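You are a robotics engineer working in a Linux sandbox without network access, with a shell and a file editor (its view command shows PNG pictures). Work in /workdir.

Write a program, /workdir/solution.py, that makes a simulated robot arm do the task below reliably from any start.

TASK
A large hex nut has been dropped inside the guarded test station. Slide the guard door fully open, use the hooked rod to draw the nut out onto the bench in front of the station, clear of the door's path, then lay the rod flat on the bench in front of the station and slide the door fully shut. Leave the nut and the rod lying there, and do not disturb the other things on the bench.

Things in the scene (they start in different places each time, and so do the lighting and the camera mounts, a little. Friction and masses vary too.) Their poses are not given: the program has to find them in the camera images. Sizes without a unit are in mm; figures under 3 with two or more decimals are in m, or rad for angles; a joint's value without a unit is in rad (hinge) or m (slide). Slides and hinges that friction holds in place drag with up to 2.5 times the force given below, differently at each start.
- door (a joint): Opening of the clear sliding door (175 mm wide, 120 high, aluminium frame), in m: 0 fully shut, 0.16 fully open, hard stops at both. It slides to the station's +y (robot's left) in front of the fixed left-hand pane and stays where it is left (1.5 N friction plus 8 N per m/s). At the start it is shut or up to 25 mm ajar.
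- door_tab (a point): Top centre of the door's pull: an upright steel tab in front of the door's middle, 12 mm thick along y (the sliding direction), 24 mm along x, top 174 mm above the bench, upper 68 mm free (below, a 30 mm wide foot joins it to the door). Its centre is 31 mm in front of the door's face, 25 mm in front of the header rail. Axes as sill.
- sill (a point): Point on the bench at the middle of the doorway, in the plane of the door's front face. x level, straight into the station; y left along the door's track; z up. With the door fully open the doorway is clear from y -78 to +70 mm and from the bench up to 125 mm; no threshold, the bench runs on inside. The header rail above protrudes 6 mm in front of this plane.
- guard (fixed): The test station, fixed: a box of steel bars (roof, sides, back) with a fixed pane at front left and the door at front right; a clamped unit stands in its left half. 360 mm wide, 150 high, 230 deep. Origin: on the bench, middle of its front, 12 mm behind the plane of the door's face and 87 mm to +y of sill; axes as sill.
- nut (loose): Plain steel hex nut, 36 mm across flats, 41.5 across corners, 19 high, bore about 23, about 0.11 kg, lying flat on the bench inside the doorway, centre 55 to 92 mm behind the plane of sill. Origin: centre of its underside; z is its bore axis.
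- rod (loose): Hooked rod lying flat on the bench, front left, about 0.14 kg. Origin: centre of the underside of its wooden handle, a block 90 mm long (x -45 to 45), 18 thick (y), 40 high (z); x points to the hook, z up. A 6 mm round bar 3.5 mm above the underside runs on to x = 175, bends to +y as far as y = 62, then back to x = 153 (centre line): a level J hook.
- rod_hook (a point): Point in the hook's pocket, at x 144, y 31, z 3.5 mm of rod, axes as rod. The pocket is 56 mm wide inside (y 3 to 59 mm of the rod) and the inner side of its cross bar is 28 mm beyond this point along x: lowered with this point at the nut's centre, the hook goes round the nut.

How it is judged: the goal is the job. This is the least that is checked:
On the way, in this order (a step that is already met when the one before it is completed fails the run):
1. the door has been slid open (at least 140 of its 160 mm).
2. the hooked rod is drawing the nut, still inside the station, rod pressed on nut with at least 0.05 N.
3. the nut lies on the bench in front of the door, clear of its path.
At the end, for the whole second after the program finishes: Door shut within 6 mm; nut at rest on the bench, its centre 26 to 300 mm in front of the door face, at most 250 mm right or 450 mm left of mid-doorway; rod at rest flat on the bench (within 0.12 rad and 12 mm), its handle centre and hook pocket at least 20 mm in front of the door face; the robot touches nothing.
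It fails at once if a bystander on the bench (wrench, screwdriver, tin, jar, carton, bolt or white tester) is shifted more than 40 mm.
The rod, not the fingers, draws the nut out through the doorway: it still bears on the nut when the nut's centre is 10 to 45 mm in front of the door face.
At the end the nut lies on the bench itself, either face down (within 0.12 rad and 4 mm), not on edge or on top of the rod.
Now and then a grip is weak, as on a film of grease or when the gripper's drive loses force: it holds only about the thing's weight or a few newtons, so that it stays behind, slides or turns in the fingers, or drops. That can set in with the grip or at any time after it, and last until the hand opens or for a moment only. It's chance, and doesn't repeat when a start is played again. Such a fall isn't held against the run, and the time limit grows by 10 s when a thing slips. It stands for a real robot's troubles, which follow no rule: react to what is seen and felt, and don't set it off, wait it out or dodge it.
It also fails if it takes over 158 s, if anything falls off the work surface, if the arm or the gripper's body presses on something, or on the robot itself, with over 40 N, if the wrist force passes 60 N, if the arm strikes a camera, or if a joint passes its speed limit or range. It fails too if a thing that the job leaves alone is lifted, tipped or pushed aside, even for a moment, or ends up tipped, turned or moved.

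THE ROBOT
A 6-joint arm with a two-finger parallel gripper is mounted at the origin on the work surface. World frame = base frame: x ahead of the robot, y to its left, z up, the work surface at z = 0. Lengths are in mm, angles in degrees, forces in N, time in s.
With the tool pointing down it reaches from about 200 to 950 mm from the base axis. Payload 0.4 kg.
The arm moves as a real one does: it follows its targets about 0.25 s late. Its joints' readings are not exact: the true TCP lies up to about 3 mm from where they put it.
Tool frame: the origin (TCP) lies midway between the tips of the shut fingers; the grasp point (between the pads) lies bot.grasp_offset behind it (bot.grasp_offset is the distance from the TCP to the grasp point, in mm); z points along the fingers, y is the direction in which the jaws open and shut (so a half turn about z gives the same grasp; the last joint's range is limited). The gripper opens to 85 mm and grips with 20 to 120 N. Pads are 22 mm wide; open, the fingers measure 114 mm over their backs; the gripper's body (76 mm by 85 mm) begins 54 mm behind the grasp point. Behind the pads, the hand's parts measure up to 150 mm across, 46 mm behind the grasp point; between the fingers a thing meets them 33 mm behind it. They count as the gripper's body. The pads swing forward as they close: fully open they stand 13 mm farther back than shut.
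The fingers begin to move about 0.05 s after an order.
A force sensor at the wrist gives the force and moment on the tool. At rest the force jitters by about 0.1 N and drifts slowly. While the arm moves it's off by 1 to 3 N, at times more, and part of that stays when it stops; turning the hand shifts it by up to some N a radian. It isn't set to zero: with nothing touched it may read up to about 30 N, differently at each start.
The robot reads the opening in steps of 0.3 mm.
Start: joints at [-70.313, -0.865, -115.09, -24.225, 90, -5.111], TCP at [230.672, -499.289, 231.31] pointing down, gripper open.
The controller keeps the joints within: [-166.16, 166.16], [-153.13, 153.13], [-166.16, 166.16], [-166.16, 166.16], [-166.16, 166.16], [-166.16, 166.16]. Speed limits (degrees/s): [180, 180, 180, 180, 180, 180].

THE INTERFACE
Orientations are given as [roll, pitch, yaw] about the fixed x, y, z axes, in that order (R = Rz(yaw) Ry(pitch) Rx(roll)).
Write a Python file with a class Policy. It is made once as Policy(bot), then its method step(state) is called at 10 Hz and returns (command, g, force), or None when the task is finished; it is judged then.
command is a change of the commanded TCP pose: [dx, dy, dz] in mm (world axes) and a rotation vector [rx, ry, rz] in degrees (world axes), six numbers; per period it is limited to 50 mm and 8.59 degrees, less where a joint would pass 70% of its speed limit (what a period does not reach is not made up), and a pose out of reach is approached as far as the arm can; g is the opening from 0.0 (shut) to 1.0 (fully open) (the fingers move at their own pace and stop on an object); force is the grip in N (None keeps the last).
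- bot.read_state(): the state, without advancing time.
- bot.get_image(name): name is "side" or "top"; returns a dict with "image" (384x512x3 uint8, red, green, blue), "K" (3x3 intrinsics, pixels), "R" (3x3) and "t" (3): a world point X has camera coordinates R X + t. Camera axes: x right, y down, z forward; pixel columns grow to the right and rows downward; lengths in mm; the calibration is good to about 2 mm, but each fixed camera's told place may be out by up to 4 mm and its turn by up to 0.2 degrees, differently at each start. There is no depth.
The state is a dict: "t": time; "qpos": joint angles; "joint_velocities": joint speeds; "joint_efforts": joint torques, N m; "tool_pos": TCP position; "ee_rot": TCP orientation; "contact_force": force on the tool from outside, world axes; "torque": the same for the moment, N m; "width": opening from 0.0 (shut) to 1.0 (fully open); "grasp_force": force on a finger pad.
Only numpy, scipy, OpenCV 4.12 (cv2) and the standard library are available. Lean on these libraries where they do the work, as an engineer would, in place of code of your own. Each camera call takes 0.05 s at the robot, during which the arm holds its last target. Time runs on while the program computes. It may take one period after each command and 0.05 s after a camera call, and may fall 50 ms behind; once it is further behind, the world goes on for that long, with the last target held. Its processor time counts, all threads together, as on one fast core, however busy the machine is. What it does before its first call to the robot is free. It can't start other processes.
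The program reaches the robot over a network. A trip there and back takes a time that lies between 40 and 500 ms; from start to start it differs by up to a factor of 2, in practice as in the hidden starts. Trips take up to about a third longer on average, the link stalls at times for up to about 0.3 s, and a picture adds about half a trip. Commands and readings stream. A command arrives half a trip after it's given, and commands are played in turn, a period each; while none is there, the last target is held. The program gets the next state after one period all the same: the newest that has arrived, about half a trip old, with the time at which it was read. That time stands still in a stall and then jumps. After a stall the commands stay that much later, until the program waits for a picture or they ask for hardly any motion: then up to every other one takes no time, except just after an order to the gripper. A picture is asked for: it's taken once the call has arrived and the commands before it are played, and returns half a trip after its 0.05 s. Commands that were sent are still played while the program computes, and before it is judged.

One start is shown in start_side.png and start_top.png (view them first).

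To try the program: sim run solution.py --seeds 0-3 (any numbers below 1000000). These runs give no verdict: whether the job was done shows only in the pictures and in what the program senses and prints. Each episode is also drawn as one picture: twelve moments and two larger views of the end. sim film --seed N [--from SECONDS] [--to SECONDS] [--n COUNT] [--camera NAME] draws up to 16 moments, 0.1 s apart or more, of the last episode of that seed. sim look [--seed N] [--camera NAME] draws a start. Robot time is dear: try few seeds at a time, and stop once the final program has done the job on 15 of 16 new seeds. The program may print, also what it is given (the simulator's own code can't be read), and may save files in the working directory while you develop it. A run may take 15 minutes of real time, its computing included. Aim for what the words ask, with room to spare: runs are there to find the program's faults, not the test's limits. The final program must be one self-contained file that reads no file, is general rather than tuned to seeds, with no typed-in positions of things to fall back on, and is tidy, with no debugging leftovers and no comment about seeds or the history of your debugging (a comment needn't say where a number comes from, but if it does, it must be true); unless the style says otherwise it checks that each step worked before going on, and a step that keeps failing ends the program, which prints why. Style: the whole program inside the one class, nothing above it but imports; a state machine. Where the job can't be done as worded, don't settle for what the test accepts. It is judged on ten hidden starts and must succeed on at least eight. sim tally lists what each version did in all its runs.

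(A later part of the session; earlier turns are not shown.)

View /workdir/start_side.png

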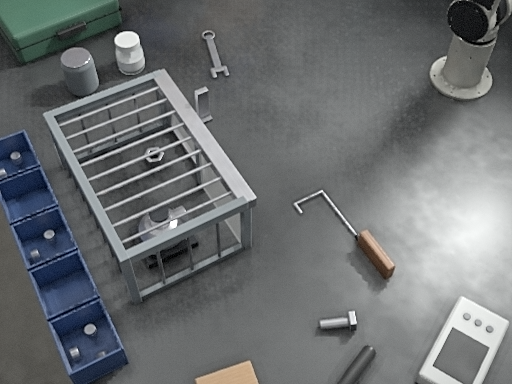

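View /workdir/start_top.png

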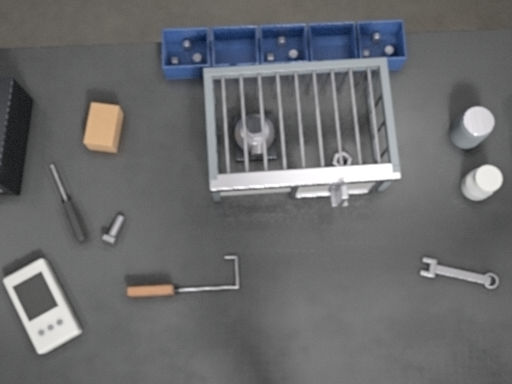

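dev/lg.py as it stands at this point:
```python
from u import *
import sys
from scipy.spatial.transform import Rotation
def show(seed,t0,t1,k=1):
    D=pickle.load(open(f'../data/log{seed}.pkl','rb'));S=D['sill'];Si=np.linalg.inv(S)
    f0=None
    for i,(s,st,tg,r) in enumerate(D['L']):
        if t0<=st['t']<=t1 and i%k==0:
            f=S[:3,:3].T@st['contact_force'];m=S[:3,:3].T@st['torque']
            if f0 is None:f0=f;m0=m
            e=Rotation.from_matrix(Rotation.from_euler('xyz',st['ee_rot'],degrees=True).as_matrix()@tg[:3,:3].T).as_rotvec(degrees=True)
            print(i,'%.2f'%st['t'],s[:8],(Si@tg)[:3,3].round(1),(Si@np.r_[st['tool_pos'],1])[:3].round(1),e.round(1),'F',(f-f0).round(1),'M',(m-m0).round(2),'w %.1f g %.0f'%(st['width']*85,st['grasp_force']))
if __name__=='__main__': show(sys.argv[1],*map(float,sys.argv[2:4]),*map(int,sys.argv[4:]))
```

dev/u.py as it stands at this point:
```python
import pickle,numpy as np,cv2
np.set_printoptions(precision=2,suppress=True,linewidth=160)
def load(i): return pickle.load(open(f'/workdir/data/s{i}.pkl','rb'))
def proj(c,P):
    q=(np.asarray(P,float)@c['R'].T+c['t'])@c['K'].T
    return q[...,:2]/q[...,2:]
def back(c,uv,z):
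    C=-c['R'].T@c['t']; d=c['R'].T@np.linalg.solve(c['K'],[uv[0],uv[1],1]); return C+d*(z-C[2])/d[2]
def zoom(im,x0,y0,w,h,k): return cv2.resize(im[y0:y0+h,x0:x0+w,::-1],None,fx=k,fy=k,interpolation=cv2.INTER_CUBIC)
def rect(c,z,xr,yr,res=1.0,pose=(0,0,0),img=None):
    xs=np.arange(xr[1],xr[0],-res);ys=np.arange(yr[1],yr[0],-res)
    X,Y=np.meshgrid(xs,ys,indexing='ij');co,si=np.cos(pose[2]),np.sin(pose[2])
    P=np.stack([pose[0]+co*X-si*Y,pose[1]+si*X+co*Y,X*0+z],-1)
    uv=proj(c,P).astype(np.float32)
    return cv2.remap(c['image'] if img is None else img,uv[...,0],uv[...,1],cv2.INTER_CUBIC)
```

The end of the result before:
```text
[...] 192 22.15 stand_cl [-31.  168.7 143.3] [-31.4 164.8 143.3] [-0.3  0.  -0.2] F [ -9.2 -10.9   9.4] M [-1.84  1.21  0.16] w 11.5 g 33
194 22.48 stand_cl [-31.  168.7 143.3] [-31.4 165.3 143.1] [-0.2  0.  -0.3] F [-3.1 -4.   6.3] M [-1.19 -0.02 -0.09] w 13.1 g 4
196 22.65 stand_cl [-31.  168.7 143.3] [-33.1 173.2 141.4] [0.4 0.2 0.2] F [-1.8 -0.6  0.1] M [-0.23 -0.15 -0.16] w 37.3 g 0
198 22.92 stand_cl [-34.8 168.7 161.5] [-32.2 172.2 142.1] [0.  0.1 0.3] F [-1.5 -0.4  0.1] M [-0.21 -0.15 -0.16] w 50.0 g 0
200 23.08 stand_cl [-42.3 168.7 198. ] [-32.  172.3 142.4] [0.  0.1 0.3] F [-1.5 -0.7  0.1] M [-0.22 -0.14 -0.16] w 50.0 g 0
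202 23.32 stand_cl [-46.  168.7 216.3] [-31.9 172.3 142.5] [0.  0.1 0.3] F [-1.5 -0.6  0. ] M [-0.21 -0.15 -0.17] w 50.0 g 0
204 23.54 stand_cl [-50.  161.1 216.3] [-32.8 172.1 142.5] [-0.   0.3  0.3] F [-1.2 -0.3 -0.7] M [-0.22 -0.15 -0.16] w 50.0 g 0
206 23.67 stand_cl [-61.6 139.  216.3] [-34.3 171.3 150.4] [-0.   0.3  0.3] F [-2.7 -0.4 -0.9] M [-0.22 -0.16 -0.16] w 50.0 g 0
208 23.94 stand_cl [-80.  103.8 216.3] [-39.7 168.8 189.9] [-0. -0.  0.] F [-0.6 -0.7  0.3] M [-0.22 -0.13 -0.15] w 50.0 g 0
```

```bash
cd /workdir/dev; python3 lg.py 0 33 77 4 | cut -c1-150; python3 lg.py 0 93 100 3; python3 - <<'E'
from u import *
D=pickle.load(open('../data/log0.pkl','rb'))
ims=[]
for t,s,v,h,g in D['V'][2:8]:
    ims.append(np.vstack([zoom(v['top']['colour'],150,110,280,210,2),zoom(v['side']['colour'],110,50,280,210,2)]))
cv2.imwrite('../pics/a.png',np.vstack([np.hstack(ims[:3]),np.hstack(ims[3:])]))
E
```

View /workdir/pics/a.png

```text
280 33.07 grip_rod [-233.9  414.1   71.5] [-236.6  399.   158.9] [0.8 0.3 2.3] F [0. 0. 0.] M [0. 0. 0.] w 50.0 g 0
284 33.48 grip_rod [-233.9  414.1   71.5] [-232.5  415.   142.9] [ 0.3 -0.2  0.1] F [0.3 0.9 0.9] M [-0.   -0.02  0.01] w 50.0 g 0
288 33.88 grip_rod [-233.9  414.1   71.5] [-232.9  414.9   83.7] [ 0.1 -0.  -0.1] F [ 0.4 -0.7 -0.4] M [ 0.01 -0.02  0.  ] w 50.0 g 0
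292 34.26 grip_rod [-233.9  414.1   71.5] [-233.6  414.3   72.7] [ 0.  -0.  -0.1] F [-0.  -0.4 -0.1] M [ 0.01 -0.01  0.01] w 50.0 g 0
296 34.67 grip_rod [-233.9  414.1   71.5] [-233.9  414.1   71.6] [ 0. -0. -0.] F [ 0.2 -0.1  0.1] M [ 0.02 -0.01  0.  ] w 50.0 g 0
300 35.04 grip_rod [-234.9  406.5   50.5] [-233.9  414.    71.5] [-0.  0.  0.] F [ 0.2 -0.1  0. ] M [ 0.01 -0.02  0.01] w 50.0 g 0
304 35.48 grip_rod [-236.5  394.1   16.3] [-234.   413.9   70.4] [ 0. -0.  0.] F [-0.  -0.5  0.1] M [ 0.   -0.01  0.01] w 50.0 g 0
308 35.88 grip_rod [-236.8  392.    10.4] [-235.2  406.5   49.4] [-0.   0.   0.1] F [-0.2 -0.2 -0.2] M [ 0.01 -0.01  0.01] w 50.0 g 0
312 36.17 grip_rod [-236.8  392.    10.4] [-236.1  397.2   24.7] [-0.  0. -0.] F [-0.3 -0.4 -0.4] M [ 0.01 -0.03  0.01] w 50.0 g 0
316 36.67 grip_rod [-236.8  392.    10.4] [-236.3  391.8   11. ] [ 0.  -0.  -0.1] F [-0.  -0.1 -0.2] M [ 0.03 -0.01 -0.01] w 50.0 g 0
320 37.02 grip_rod [-236.8  392.    10.4] [-236.5  391.8   10.5] [-0. -0. -0.] F [ 0.1 -0.  -0.2] M [ 0.02 -0.01  0.  ] w 50.0 g 0
324 37.46 grip_rod [-236.8  392.    10.4] [-236.8  392.    10.4] [0. 0. 0.] F [ 0.1 -0.4 -0. ] M [ 0.01 -0.02  0.  ] w 50.0 g 0
328 37.85 grip_rod [-236.8  392.    10.4] [-236.8  392.    10.4] [0. 0. 0.] F [ 0.1 -0.4 -0. ] M [ 0.   -0.02  0.01] w 50.0 g 0
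332 38.28 grip_rod [-236.8  392.    10.4] [-236.9  392.4   10.6] [-0.  -0.   0.2] F [ 0.1 -0.6  1.4] M [-0.19 -0.04  0.03] w 16.9 g 79
336 38.68 lift_rod [-236.8  392.    11.4] [-236.9  392.5   10.6] [ 0.  -0.   0.2] F [ 0.4 -0.   1.4] M [-0.08  0.    0.  ] w 16.9 g 79
340 39.03 lift_rod [-236.8  392.    21.4] [-236.9  392.5   10.6] [ 0.  -0.   0.2] F [ 0.4 -0.   1.3] M [-0.09 -0.    0.02] w 16.9 g 79
344 39.48 lift_rod [-236.8  392.    21.4] [-237.8  391.9   10.7] [-0.1  0.1  0. ] F [-0.4  0.  -1.6] M [ 0.1  -0.02  0.  ] w 16.9 g 79
348 39.88 lift_rod [-236.8  392.    21.4] [-238.5  391.3   18.8] [-0.1  0.1  0. ] F [ 0.  -0.2 -1.7] M [ 0.11 -0.01 -0.  ] w 16.9 g 79
352 40.28 lift_rod [-236.8  392.    21.4] [-237.   391.9   21.1] [-0.  0. -0.] F [-0.1 -0.1 -1.7] M [ 0.09 -0.02 -0.  ] w 16.9 g 79
356 42.22 line_up [-237.7  389.5   21.3] [-236.8  392.    21.4] [ 0.  -0.  -0.9] F [-0.1  0.1 -1.7] M [ 0.11 -0.02  0.01] w 16.9 g 79
360 42.58 line_up [-244.4  369.7   21.3] [-236.8  392.    21.4] [-0.  -0.  -7.7] F [-0.1  0.  -1.7] M [ 0.1  -0.02 -0.  ] w 16.9 g 79
364 43.02 line_up [-255.4  328.    21.3] [-237.7  387.9   22.2] [  0.1  -0.1 -18.7] F [ 0.1  0.2 -1.5] M [ 0.11 -0.    0.01] w 16.9 g 79
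368 43.42 line_up [-265.1  264.3   21.3] [-245.8  365.7   21.6] [  0.    0.1 -27.7] F [-0.2  0.3 -1.5] M [0.1  0.12 0.03] w 16.9 g 79
372 43.83 line_up [-266.8  185.1   21.4] [-255.9  321.9   21.4] [  0.1   0.1 -33.1] F [-0.3  0.6 -1.2] M [-0.02  0.28  0.07] w 16.9 g 79
376 44.19 line_up [-257.3  104.4   21.4] [-263.2  262.9   20.9] [  0.2   0.2 -35.2] F [ 0.5  0.8 -1.4] M [-0.16  0.44  0.1 ] w 16.9 g 78
380 44.60 line_up [-241.2   38.    21.4] [-263.5  191.9   22. ] [  0.3   0.1 -32.6] F [-0.3 -0.3 -1.1] M [-0.37  0.57  0.08] w 16.9 g 78
384 45.02 line_up [-227.6   -2.1   21.4] [-254.6  109.4   22.2] [  0.1   0.2 -23.3] F [-1.1  0.2 -0.5] M [-0.61  0.64  0.05] w 16.9 g 78
388 45.43 line_up [-224.   -11.4   22.5] [-242.3   42.7   22. ] [ -0.1   0.3 -11.5] F [-2.3 -0.7 -2. ] M [-0.79  0.64 -0.  ] w 16.9 g 78
392 45.83 line_up [-224.   -11.4   37.2] [-229.8    0.7   22.7] [-0.5  0.  -3.1] F [-2.1 -0.4 -1.3] M [-0.91  0.62 -0.03] w 16.9 g 78
396 46.23 line_up [-224.   -11.4   38.3] [-225.2  -10.8   23. ] [-0.1  0.1 -0.3] F [-2.3 -0.4 -1.6] M [-0.95  0.62 -0.05] w 16.9 g 79
400 46.63 line_up [-224.   -11.4   38.3] [-222.7  -11.7   36.1] [-0.1 -0.1  0. ] F [-2.  -0.3 -1.4] M [-0.97  0.6  -0.03] w 16.9 g 78
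404 47.02 line_up [-224.   -11.4   38.3] [-223.9  -11.4   38.3] [-0. -0.  0.] F [-2.2 -0.3 -1.7] M [-0.96  0.62 -0.05] w 16.9 g 78
408 48.95 reach_in [-219.5  -11.3   38.4] [-224.   -11.3   38.4] [-0. -0.  0.] F [-2.1 -0.1 -1.6] M [-0.96  0.61 -0.04] w 16.9 g 78
412 49.38 reach_in [-187.3  -10.9   38.4] [-224.   -11.3   38.4] [-0.  -0.1  0. ] F [-2.1 -0.2 -1.5] M [-0.95  0.61 -0.04] w 16.9 g 78
416 49.75 reach_in [-141.7  -10.4   38.3] [-215.7  -11.6   38.8] [-0.  -0.1 -0.1] F [-2.4 -0.8 -1. ] M [-0.96  0.62 -0.04] w 16.9 g 78
420 50.16 reach_in [-109.5  -10.    38.3] [-183.3  -11.    38.3] [-0.  -0.1  0. ] F [-2.7 -0.  -1.7] M [-0.96  0.63 -0.05] w 16.9 g 78
424 50.51 reach_in [-105.    -9.9   38.3] [-145.1  -10.6   38.3] [-0.  -0.1  0. ] F [-2.7 -0.1 -2.3] M [-0.96  0.6  -0.05] w 16.9 g 79
428 50.97 reach_in [-105.    -9.9   38.3] [-111.   -10.    38.3] [ 0. -0.  0.] F [-2.3 -0.2 -1.7] M [-0.96  0.59 -0.04] w 16.9 g 79
432 51.38 reach_in [-105.    -9.9   38.3] [-105.5   -9.9   38.3] [ 0.  0. -0.] F [-2.2 -0.1 -1.7] M [-0.95  0.6  -0.05] w 16.9 g 79
436 51.70 reach_in [-103.3   -9.9   38.3] [-105.1   -9.9   38.3] [-0. -0. -0.] F [-2.3 -0.2 -1.6] M [-0.95  0.6  -0.05] w 16.9 g 79
440 53.74 reach_in [-69.5  -9.9  38.3] [-105.    -9.9   38.4] [-0.1 -0.4  0. ] F [-2.3 -0.3 -1.7] M [-0.96  0.61 -0.04] w 16.9 g 79
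444 54.11 reach_in [-35.7  -9.9  38.3] [-99.   -9.9  38.3] [-0.1 -0.7 -0. ] F [-2.2 -0.7 -1.4] M [-0.95  0.62 -0.05] w 16.9 g 79
448 54.52 reach_in [-33.9  -9.9  38.3] [-67.4 -10.   38.3] [-0.  -0.4  0. ] F [-2.9  0.1 -2. ] M [-0.95  0.6  -0.04] w 16.9 g 79
452 54.92 reach_in [-33.9  -9.9  38.3] [-38.7  -9.9  38.3] [-0.  -0.1  0. ] F [-2.1 -0.5 -1.8] M [-0.95  0.57 -0.05] w 16.9 g 79
456 55.33 reach_in [-33.9  -9.9  38.3] [-34.2  -9.9  38.2] [ 0.  0. -0.] F [-2.3 -0.2 -1.6] M [-0.94  0.58 -0.05] w 16.9 g 79
460 57.18 lower_ho [-32.9  -9.3  38.3] [-33.9  -9.9  38.3] [0.1 0.7 0. ] F [-2.3 -0.2 -1.6] M [-0.96  0.58 -0.04] w 16.9 g 79
464 57.69 lower_ho [-32.9  -9.3  33.3] [-33.9  -9.9  38.2] [0.1 0.7 0. ] F [-2.6 -0.3 -1.5] M [-0.95  0.57 -0.06] w 16.9 g 79
468 58.07 lower_ho [-32.9  -9.3  22.7] [-32.4  -9.6  38.5] [-0.   0.1 -0. ] F [-2.4 -0.  -1.6] M [-0.94  0.6  -0.04] w 16.9 g 79
472 58.46 lower_ho [-32.9  -9.3  15.6] [-32.4  -9.4  33.8] [-0. -0.  0.] F [-2.1 -0.1 -1.2] M [-0.95  0.59 -0.05] w 16.9 g 79
476 58.88 lower_ho [-32.9  -9.3  15.3] [-33.8  -9.1  22.4] [0.  0.1 0. ] F [-2.1 -0.3 -1.8] M [-0.96  0.61 -0.04] w 16.9 g 79
480 59.29 lower_ho [-32.9  -9.3  15.3] [-33.   -9.3  16.3] [0. 0. 0.] F [-2.4 -0.  -1.6] M [-0.95  0.6  -0.06] w 16.9 g 79
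484 59.69 draw_nut [-33.   -9.3  15.4] [-32.8  -9.3  15.4] [-0. -0.  0.] F [-2.   0.  -1.6] M [-0.96  0.59 -0.05] w 16.9 g 79
488 61.60 draw_nut [-37.9  -9.3  15.4] [-32.8  -9.3  15.3] [ 0. -0.  0.] F [-2.  -0.3 -1.6] M [-0.96  0.59 -0.05] w 16.9 g 79
492 61.98 draw_nut [-49.   -9.3  15.4] [-32.7  -9.4  15.6] [-0.  -0.1  0. ] F [-2.  -0.1 -1.6] M [-0.95  0.59 -0.05] w 16.9 g 79
496 62.38 draw_nut [-65.6  -9.3  15.4] [-38.7  -8.4  14.5] [ 0.  -0.   0.1] F [-2.2 -0.1 -1.2] M [-0.95  0.6  -0.05] w 16.9 g 79
500 62.80 draw_nut [-86.9  -9.3  15.4] [-49.7  -9.3  15.3] [-0.  -0.1  0. ] F [-1.7 -0.4 -1.4] M [-0.95  0.58 -0.06] w 16.9 g 79
504 63.17 draw_nut [-111.6   -9.3   15.4] [-65.1  -9.4  15.4] [ 0.  -0.1 -0.1] F [-1.9  0.  -1.4] M [-0.97  0.54 -0.08] w 16.9 g 78
508 63.57 draw_nut [-138.1   -9.3   15.3] [-85.7  -9.4  15.3] [-0.  -0.1 -0. ] F [-1.9 -0.  -1.6] M [-0.97  0.55 -0.07] w 16.9 g 78
512 63.91 draw_nut [-165.1   -9.3   15.3] [-106.3   -9.4   15.3] [-0.  -0.2  0. ] F [-2.1 -0.1 -1.8] M [-0.96  0.53 -0.05] w 16.9 g 78
516 64.41 draw_nut [-190.9   -9.4   15.3] [-138.8   -9.4   15.3] [-0.  -0.1  0. ] F [-1.9 -0.2 -1.4] M [-0.95  0.52 -0.06] w 16.9 g 78
520 64.70 draw_nut [-214.    -9.4   15.3] [-158.3   -9.4   15.2] [-0.  -0.2  0. ] F [-1.5 -0.1 -1.4] M [-0.95  0.53 -0.05] w 16.9 g 78
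524 65.20 draw_nut [-233.1   -9.4   15.3] [-190.6   -9.4   15.2] [-0.  -0.1  0. ] F [-1.9 -0.6 -1.5] M [-0.96  0.53 -0.06] w 16.9 g 78
528 65.57 draw_nut [-247.1   -9.4   15.3] [-211.8   -9.4   15.2] [-0.  -0.1  0. ] F [-1.8 -0.4 -1. ] M [-0.94  0.52 -0.06] w 16.9 g 78
532 65.99 draw_nut [-255.2   -9.4   15.2] [-232.    -9.4   15.1] [-0.  -0.1 -0. ] F [-1.9 -0.1 -1.7] M [-0.95  0.52 -0.06] w 16.9 g 78
536 66.40 draw_nut [-257.    -9.4   15.2] [-244.6   -9.4   15.2] [-0. -0.  0.] F [-2.1  0.1 -1.8] M [-0.95  0.51 -0.06] w 16.9 g 78
540 66.81 draw_nut [-257.    -9.4   15.2] [-253.7   -9.4   15.2] [-0. -0. -0.] F [-1.8 -0.1 -1.7] M [-0.95  0.51 -0.06] w 16.9 g 78
544 67.21 draw_nut [-257.    -9.4   15.2] [-256.7   -9.4   15.2] [0. 0. 0.] F [-1.7 -0.1 -1.5] M [-0.95  0.51 -0.07] w 16.9 g 78
548 69.17 unhook [-249.5   -9.3   15.2] [-257.    -9.3   15.1] [ 0.  0. -0.] F [-1.8 -0.3 -1.4] M [-0.96  0.51 -0.07] w 16.9 g 78
552 69.54 unhook [-228.3   -9.3   15.2] [-257.    -9.4   15.2] [ 0.  0. -0.] F [-1.8 -0.3 -1.4] M [-0.94  0.5  -0.06] w 16.9 g 78
556 69.97 unhook [-220.9  -10.4   15.2] [-248.7   -9.8   15.9] [-0.  -0.1 -0. ] F [-2.2  0.  -1.4] M [-0.95  0.6  -0.05] w 16.9 g 78
560 70.37 unhook [-220.9  -27.2   15.2] [-229.8   -9.4   15.4] [-0. -0.  0.] F [-2.5 -0.2 -1.5] M [-0.95  0.56 -0.05] w 16.9 g 78
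564 70.75 put_down [-220.9  -31.3   15.2] [-221.9   -9.9   15.1] [-0.   0.   0.1] F [-2.4 -0.2 -1.6] M [-0.95  0.58 -0.06] w 16.9 g 78
568 71.18 put_down [-220.9  -31.3   15.2] [-221.3  -25.    14.5] [0.  0.1 0. ] F [-2.1 -0.2 -1.9] M [-0.95  0.57 -0.05] w 16.9 g 78
572 71.48 put_down [-220.9  -31.3   15.2] [-221.5  -31.2   14.5] [ 0.   0.1 -0.1] F [-2.1 -0.1 -1.4] M [-0.94  0.57 -0.06] w 16.9 g 78
576 71.99 put_down [-221.   -31.4   14.8] [-221.   -31.4   15.1] [-0.  0. -0.] F [-2.1 -0.3 -1.6] M [-0.95  0.57 -0.06] w 16.9 g 78
580 72.28 put_down [-221.   -31.4   13.6] [-221.   -31.4   15.2] [-0. -0.  0.] F [-2.1 -0.2 -1.7] M [-0.95  0.58 -0.06] w 16.9 g 78
584 72.76 put_down [-221.   -31.4   12.4] [-221.   -31.4   15.2] [-0. -0.  0.] F [-2.1 -0.3 -1.7] M [-0.95  0.58 -0.05] w 16.9 g 78
588 73.19 put_down [-221.   -31.4   11.2] [-220.9  -31.4   13.8] [-0. -0.  0.] F [-2.3 -0.2 -1.5] M [-0.94  0.58 -0.05] w 16.9 g 78
592 73.59 put_down [-221.   -31.4   10. ] [-221.   -31.4   12.4] [0. 0. 0.] F [-2.3 -0.5 -1.5] M [-0.96  0.58 -0.06] w 16.9 g 78
596 73.99 put_down [-221.   -31.4    8.8] [-220.8  -31.4   11.5] [-0.  -0.1  0. ] F [-2.5 -0.2 -0.6] M [-0.94  0.43 -0.04] w 16.9 g 78
600 74.38 put_down [-221.   -31.4    7.6] [-220.4  -31.3   10.6] [ 0.  -0.1  0. ] F [-2.9 -0.7  1. ] M [-0.97  0.12 -0.09] w 16.9 g 79
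604 74.78 stand_cl [-221.   -31.4    7.3] [-219.6  -31.3   10.5] [-0.  -0.4  0.1] F [-4.8 -0.2  8.4] M [-0.96  0.19 -0.05] w 16.9 g 80
608 75.10 stand_cl [-221.   -31.4    7.3] [-218.9  -31.3   10.4] [-0.  -0.5  0.1] F [-5.7 -0.  11.5] M [-0.96  0.18 -0.04] w 16.9 g 80
612 75.56 stand_cl [-223.2  -31.4   38.1] [-220.6  -31.6    7.4] [-0. -0.  0.] F [-2.3 -0.2 -0.2] M [-0.95  0.5  -0.05] w 50.0 g 0
616 75.97 stand_cl [-230.5  -31.4  139.5] [-221.2  -31.3    7.1] [0. 0. 0.] F [-2.3 -0.3 -0.3] M [-0.94  0.5  -0.05] w 50.0 g 0
620 76.39 stand_cl [-235.8  -31.4  213.7] [-222.7  -31.5   43.6] [ 0.1  0.1 -0. ] F [-2.7  0.2 -0.2] M [-0.95  0.5  -0.05] w 50.0 g 0
624 76.79 stand_cl [-239.5  -61.9  217. ] [-228.6  -31.3  135. ] [-0.2 -2.5  0. ] F [-3.  -0.5  0.2] M [-0.95  0.49 -0.06] w 50.0 g 0
768 93.09 shut_doo [-31.    9.  143.3] [-30.6  13.1 143.4] [ 0.1 -0.1  0.1] F [0. 0. 0.] M [0. 0. 0.] w 11.5 g 32
771 93.39 shut_doo [-31.    9.  143.3] [-30.6  10.4 143.4] [ 0.1 -0.2  0.1] F [0.8 0.2 0.2] M [ 0.02 -0.13 -0.01] w 11.5 g 32
774 93.65 shut_doo [-31.    9.  143.3] [-30.6  10.  143.4] [ 0.1 -0.2  0.1] F [0.9 0.3 0.1] M [ 0.02 -0.16  0.  ] w 11.5 g 32
777 93.98 shut_doo [-31.    8.1 143.3] [-30.6  10.  143.4] [ 0.1 -0.2  0.1] F [1.  0.2 0.3] M [ 0.02 -0.17  0.01] w 11.5 g 32
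780 94.28 shut_doo [-31.    7.2 143.3] [-30.6  10.  143.4] [ 0.1 -0.2  0.1] F [1.  0.2 0.3] M [ 0.01 -0.16  0.  ] w 11.5 g 32
783 94.59 shut_doo [-31.    6.3 143.3] [-30.6   9.6 143.4] [ 0.1 -0.2  0.1] F [ 1.6  0.3 -0.2] M [ 0.01 -0.28 -0.01] w 11.5 g 32
786 94.81 shut_doo [-31.    5.4 143.3] [-30.6   9.  143.4] [ 0.1 -0.2  0.1] F [1.5 0.3 0.2] M [ 0.01 -0.22 -0.01] w 11.5 g 32
789 95.17 shut_doo [-31.    4.5 143.3] [-30.6   8.  143.4] [ 0.1 -0.2  0.1] F [1.4 0.4 0.3] M [ 0.01 -0.2  -0.01] w 11.5 g 32
792 95.42 shut_doo [-31.    3.6 143.3] [-30.5   7.2 143.4] [ 0.1 -0.2  0.1] F [1.4 0.  0.2] M [ 0.01 -0.19 -0.  ] w 11.5 g 32
795 95.78 shut_doo [-31.    2.7 143.3] [-30.6   6.2 143.4] [ 0.1 -0.2  0.1] F [1.4 0.1 0.3] M [ 0.03 -0.19 -0.01] w 11.5 g 32
798 96.09 shut_doo [-31.    1.8 143.3] [-30.5   5.2 143.4] [ 0.1 -0.2  0.1] F [1.3 0.2 0.5] M [ 0.03 -0.19 -0.01] w 11.5 g 32
801 96.38 shut_doo [-31.    0.9 143.3] [-30.5   4.8 143.4] [ 0.1 -0.2  0.1] F [1.  1.2 0.7] M [ 0.14 -0.12 -0.03] w 11.5 g 32
804 96.68 shut_doo [-31.    0.  143.3] [-30.5   4.8 143.4] [ 0.1 -0.2  0.1] F [0.5 2.7 1. ] M [ 0.32 -0.03 -0.1 ] w 11.5 g 32
807 97.00 shut_doo [-31.   -0.9 143.3] [-30.5   4.8 143.4] [ 0.2 -0.2  0.2] F [-0.1  4.   1.6] M [ 0.49  0.09 -0.16] w 11.5 g 32
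810 97.28 shut_doo [-31.   -1.8 143.3] [-30.5   4.8 143.4] [ 0.2 -0.2  0.2] F [-0.6  5.2  2. ] M [ 0.62  0.14 -0.22] w 11.5 g 32
813 97.57 stand_cl [-31.   -2.4 143.3] [-30.5   4.8 143.4] [ 0.3 -0.2  0.3] F [-1.3  6.8  2.6] M [ 0.79  0.24 -0.26] w 11.5 g 32
816 97.79 stand_cl [-31.   -2.4 143.3] [-30.5   4.8 143.4] [ 0.3 -0.3  0.3] F [-1.8  7.7  3. ] M [ 0.93  0.33 -0.29] w 11.5 g 33
819 98.12 stand_cl [-31.   -2.4 143.3] [-30.6   4.3 143.2] [ 0.3 -0.2  0.4] F [-3.3  2.7  2.9] M [ 0.75  0.32 -0.04] w 12.7 g 4
822 98.46 stand_cl [-34.8  -2.4 161.5] [-32.3  -5.3 141.9] [ 0.   0.1 -0.3] F [-8.4 -2.9  0.6] M [-0.4   1.13  0.04] w 50.0 g 0
825 98.78 stand_cl [-45.   -2.4 211.4] [-31.7  -4.5 142.6] [-0.2  0.1 -0.1] F [-8.4 -3.   0.7] M [-0.4   1.14  0.05] w 50.0 g 0
828 99.06 stand_cl [-53.2 -10.4 216.3] [-31.8  -2.6 142.8] [-0.   0.2  0. ] F [-7.9 -3.1  0.5] M [-0.4   1.11  0.05] w 50.0 g 0
831 99.33 stand_cl [-88.5 -49.6 216.3] [-36.2  -1.9 168.5] [-0.   0.1  0.1] F [-8.2 -3.8  0.5] M [-0.41  1.11  0.04] w 50.0 g 0
834 99.62 stand_cl [-143.1 -110.2  216.3] [-43.1  -0.9 205.7] [-0.  -0.1  0.2] F [-8.2 -3.3  1.9] M [-0.4   1.14  0.04] w 50.0 g 0
837 100.00 stand_cl [-200.7 -174.2  216.3] [-62.7 -22.  216.7] [ 0.1 -0.1  0.1] F [-7.8 -2.2  0.7] M [-0.4   1.12  0.05] w 50.0 g 0
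```

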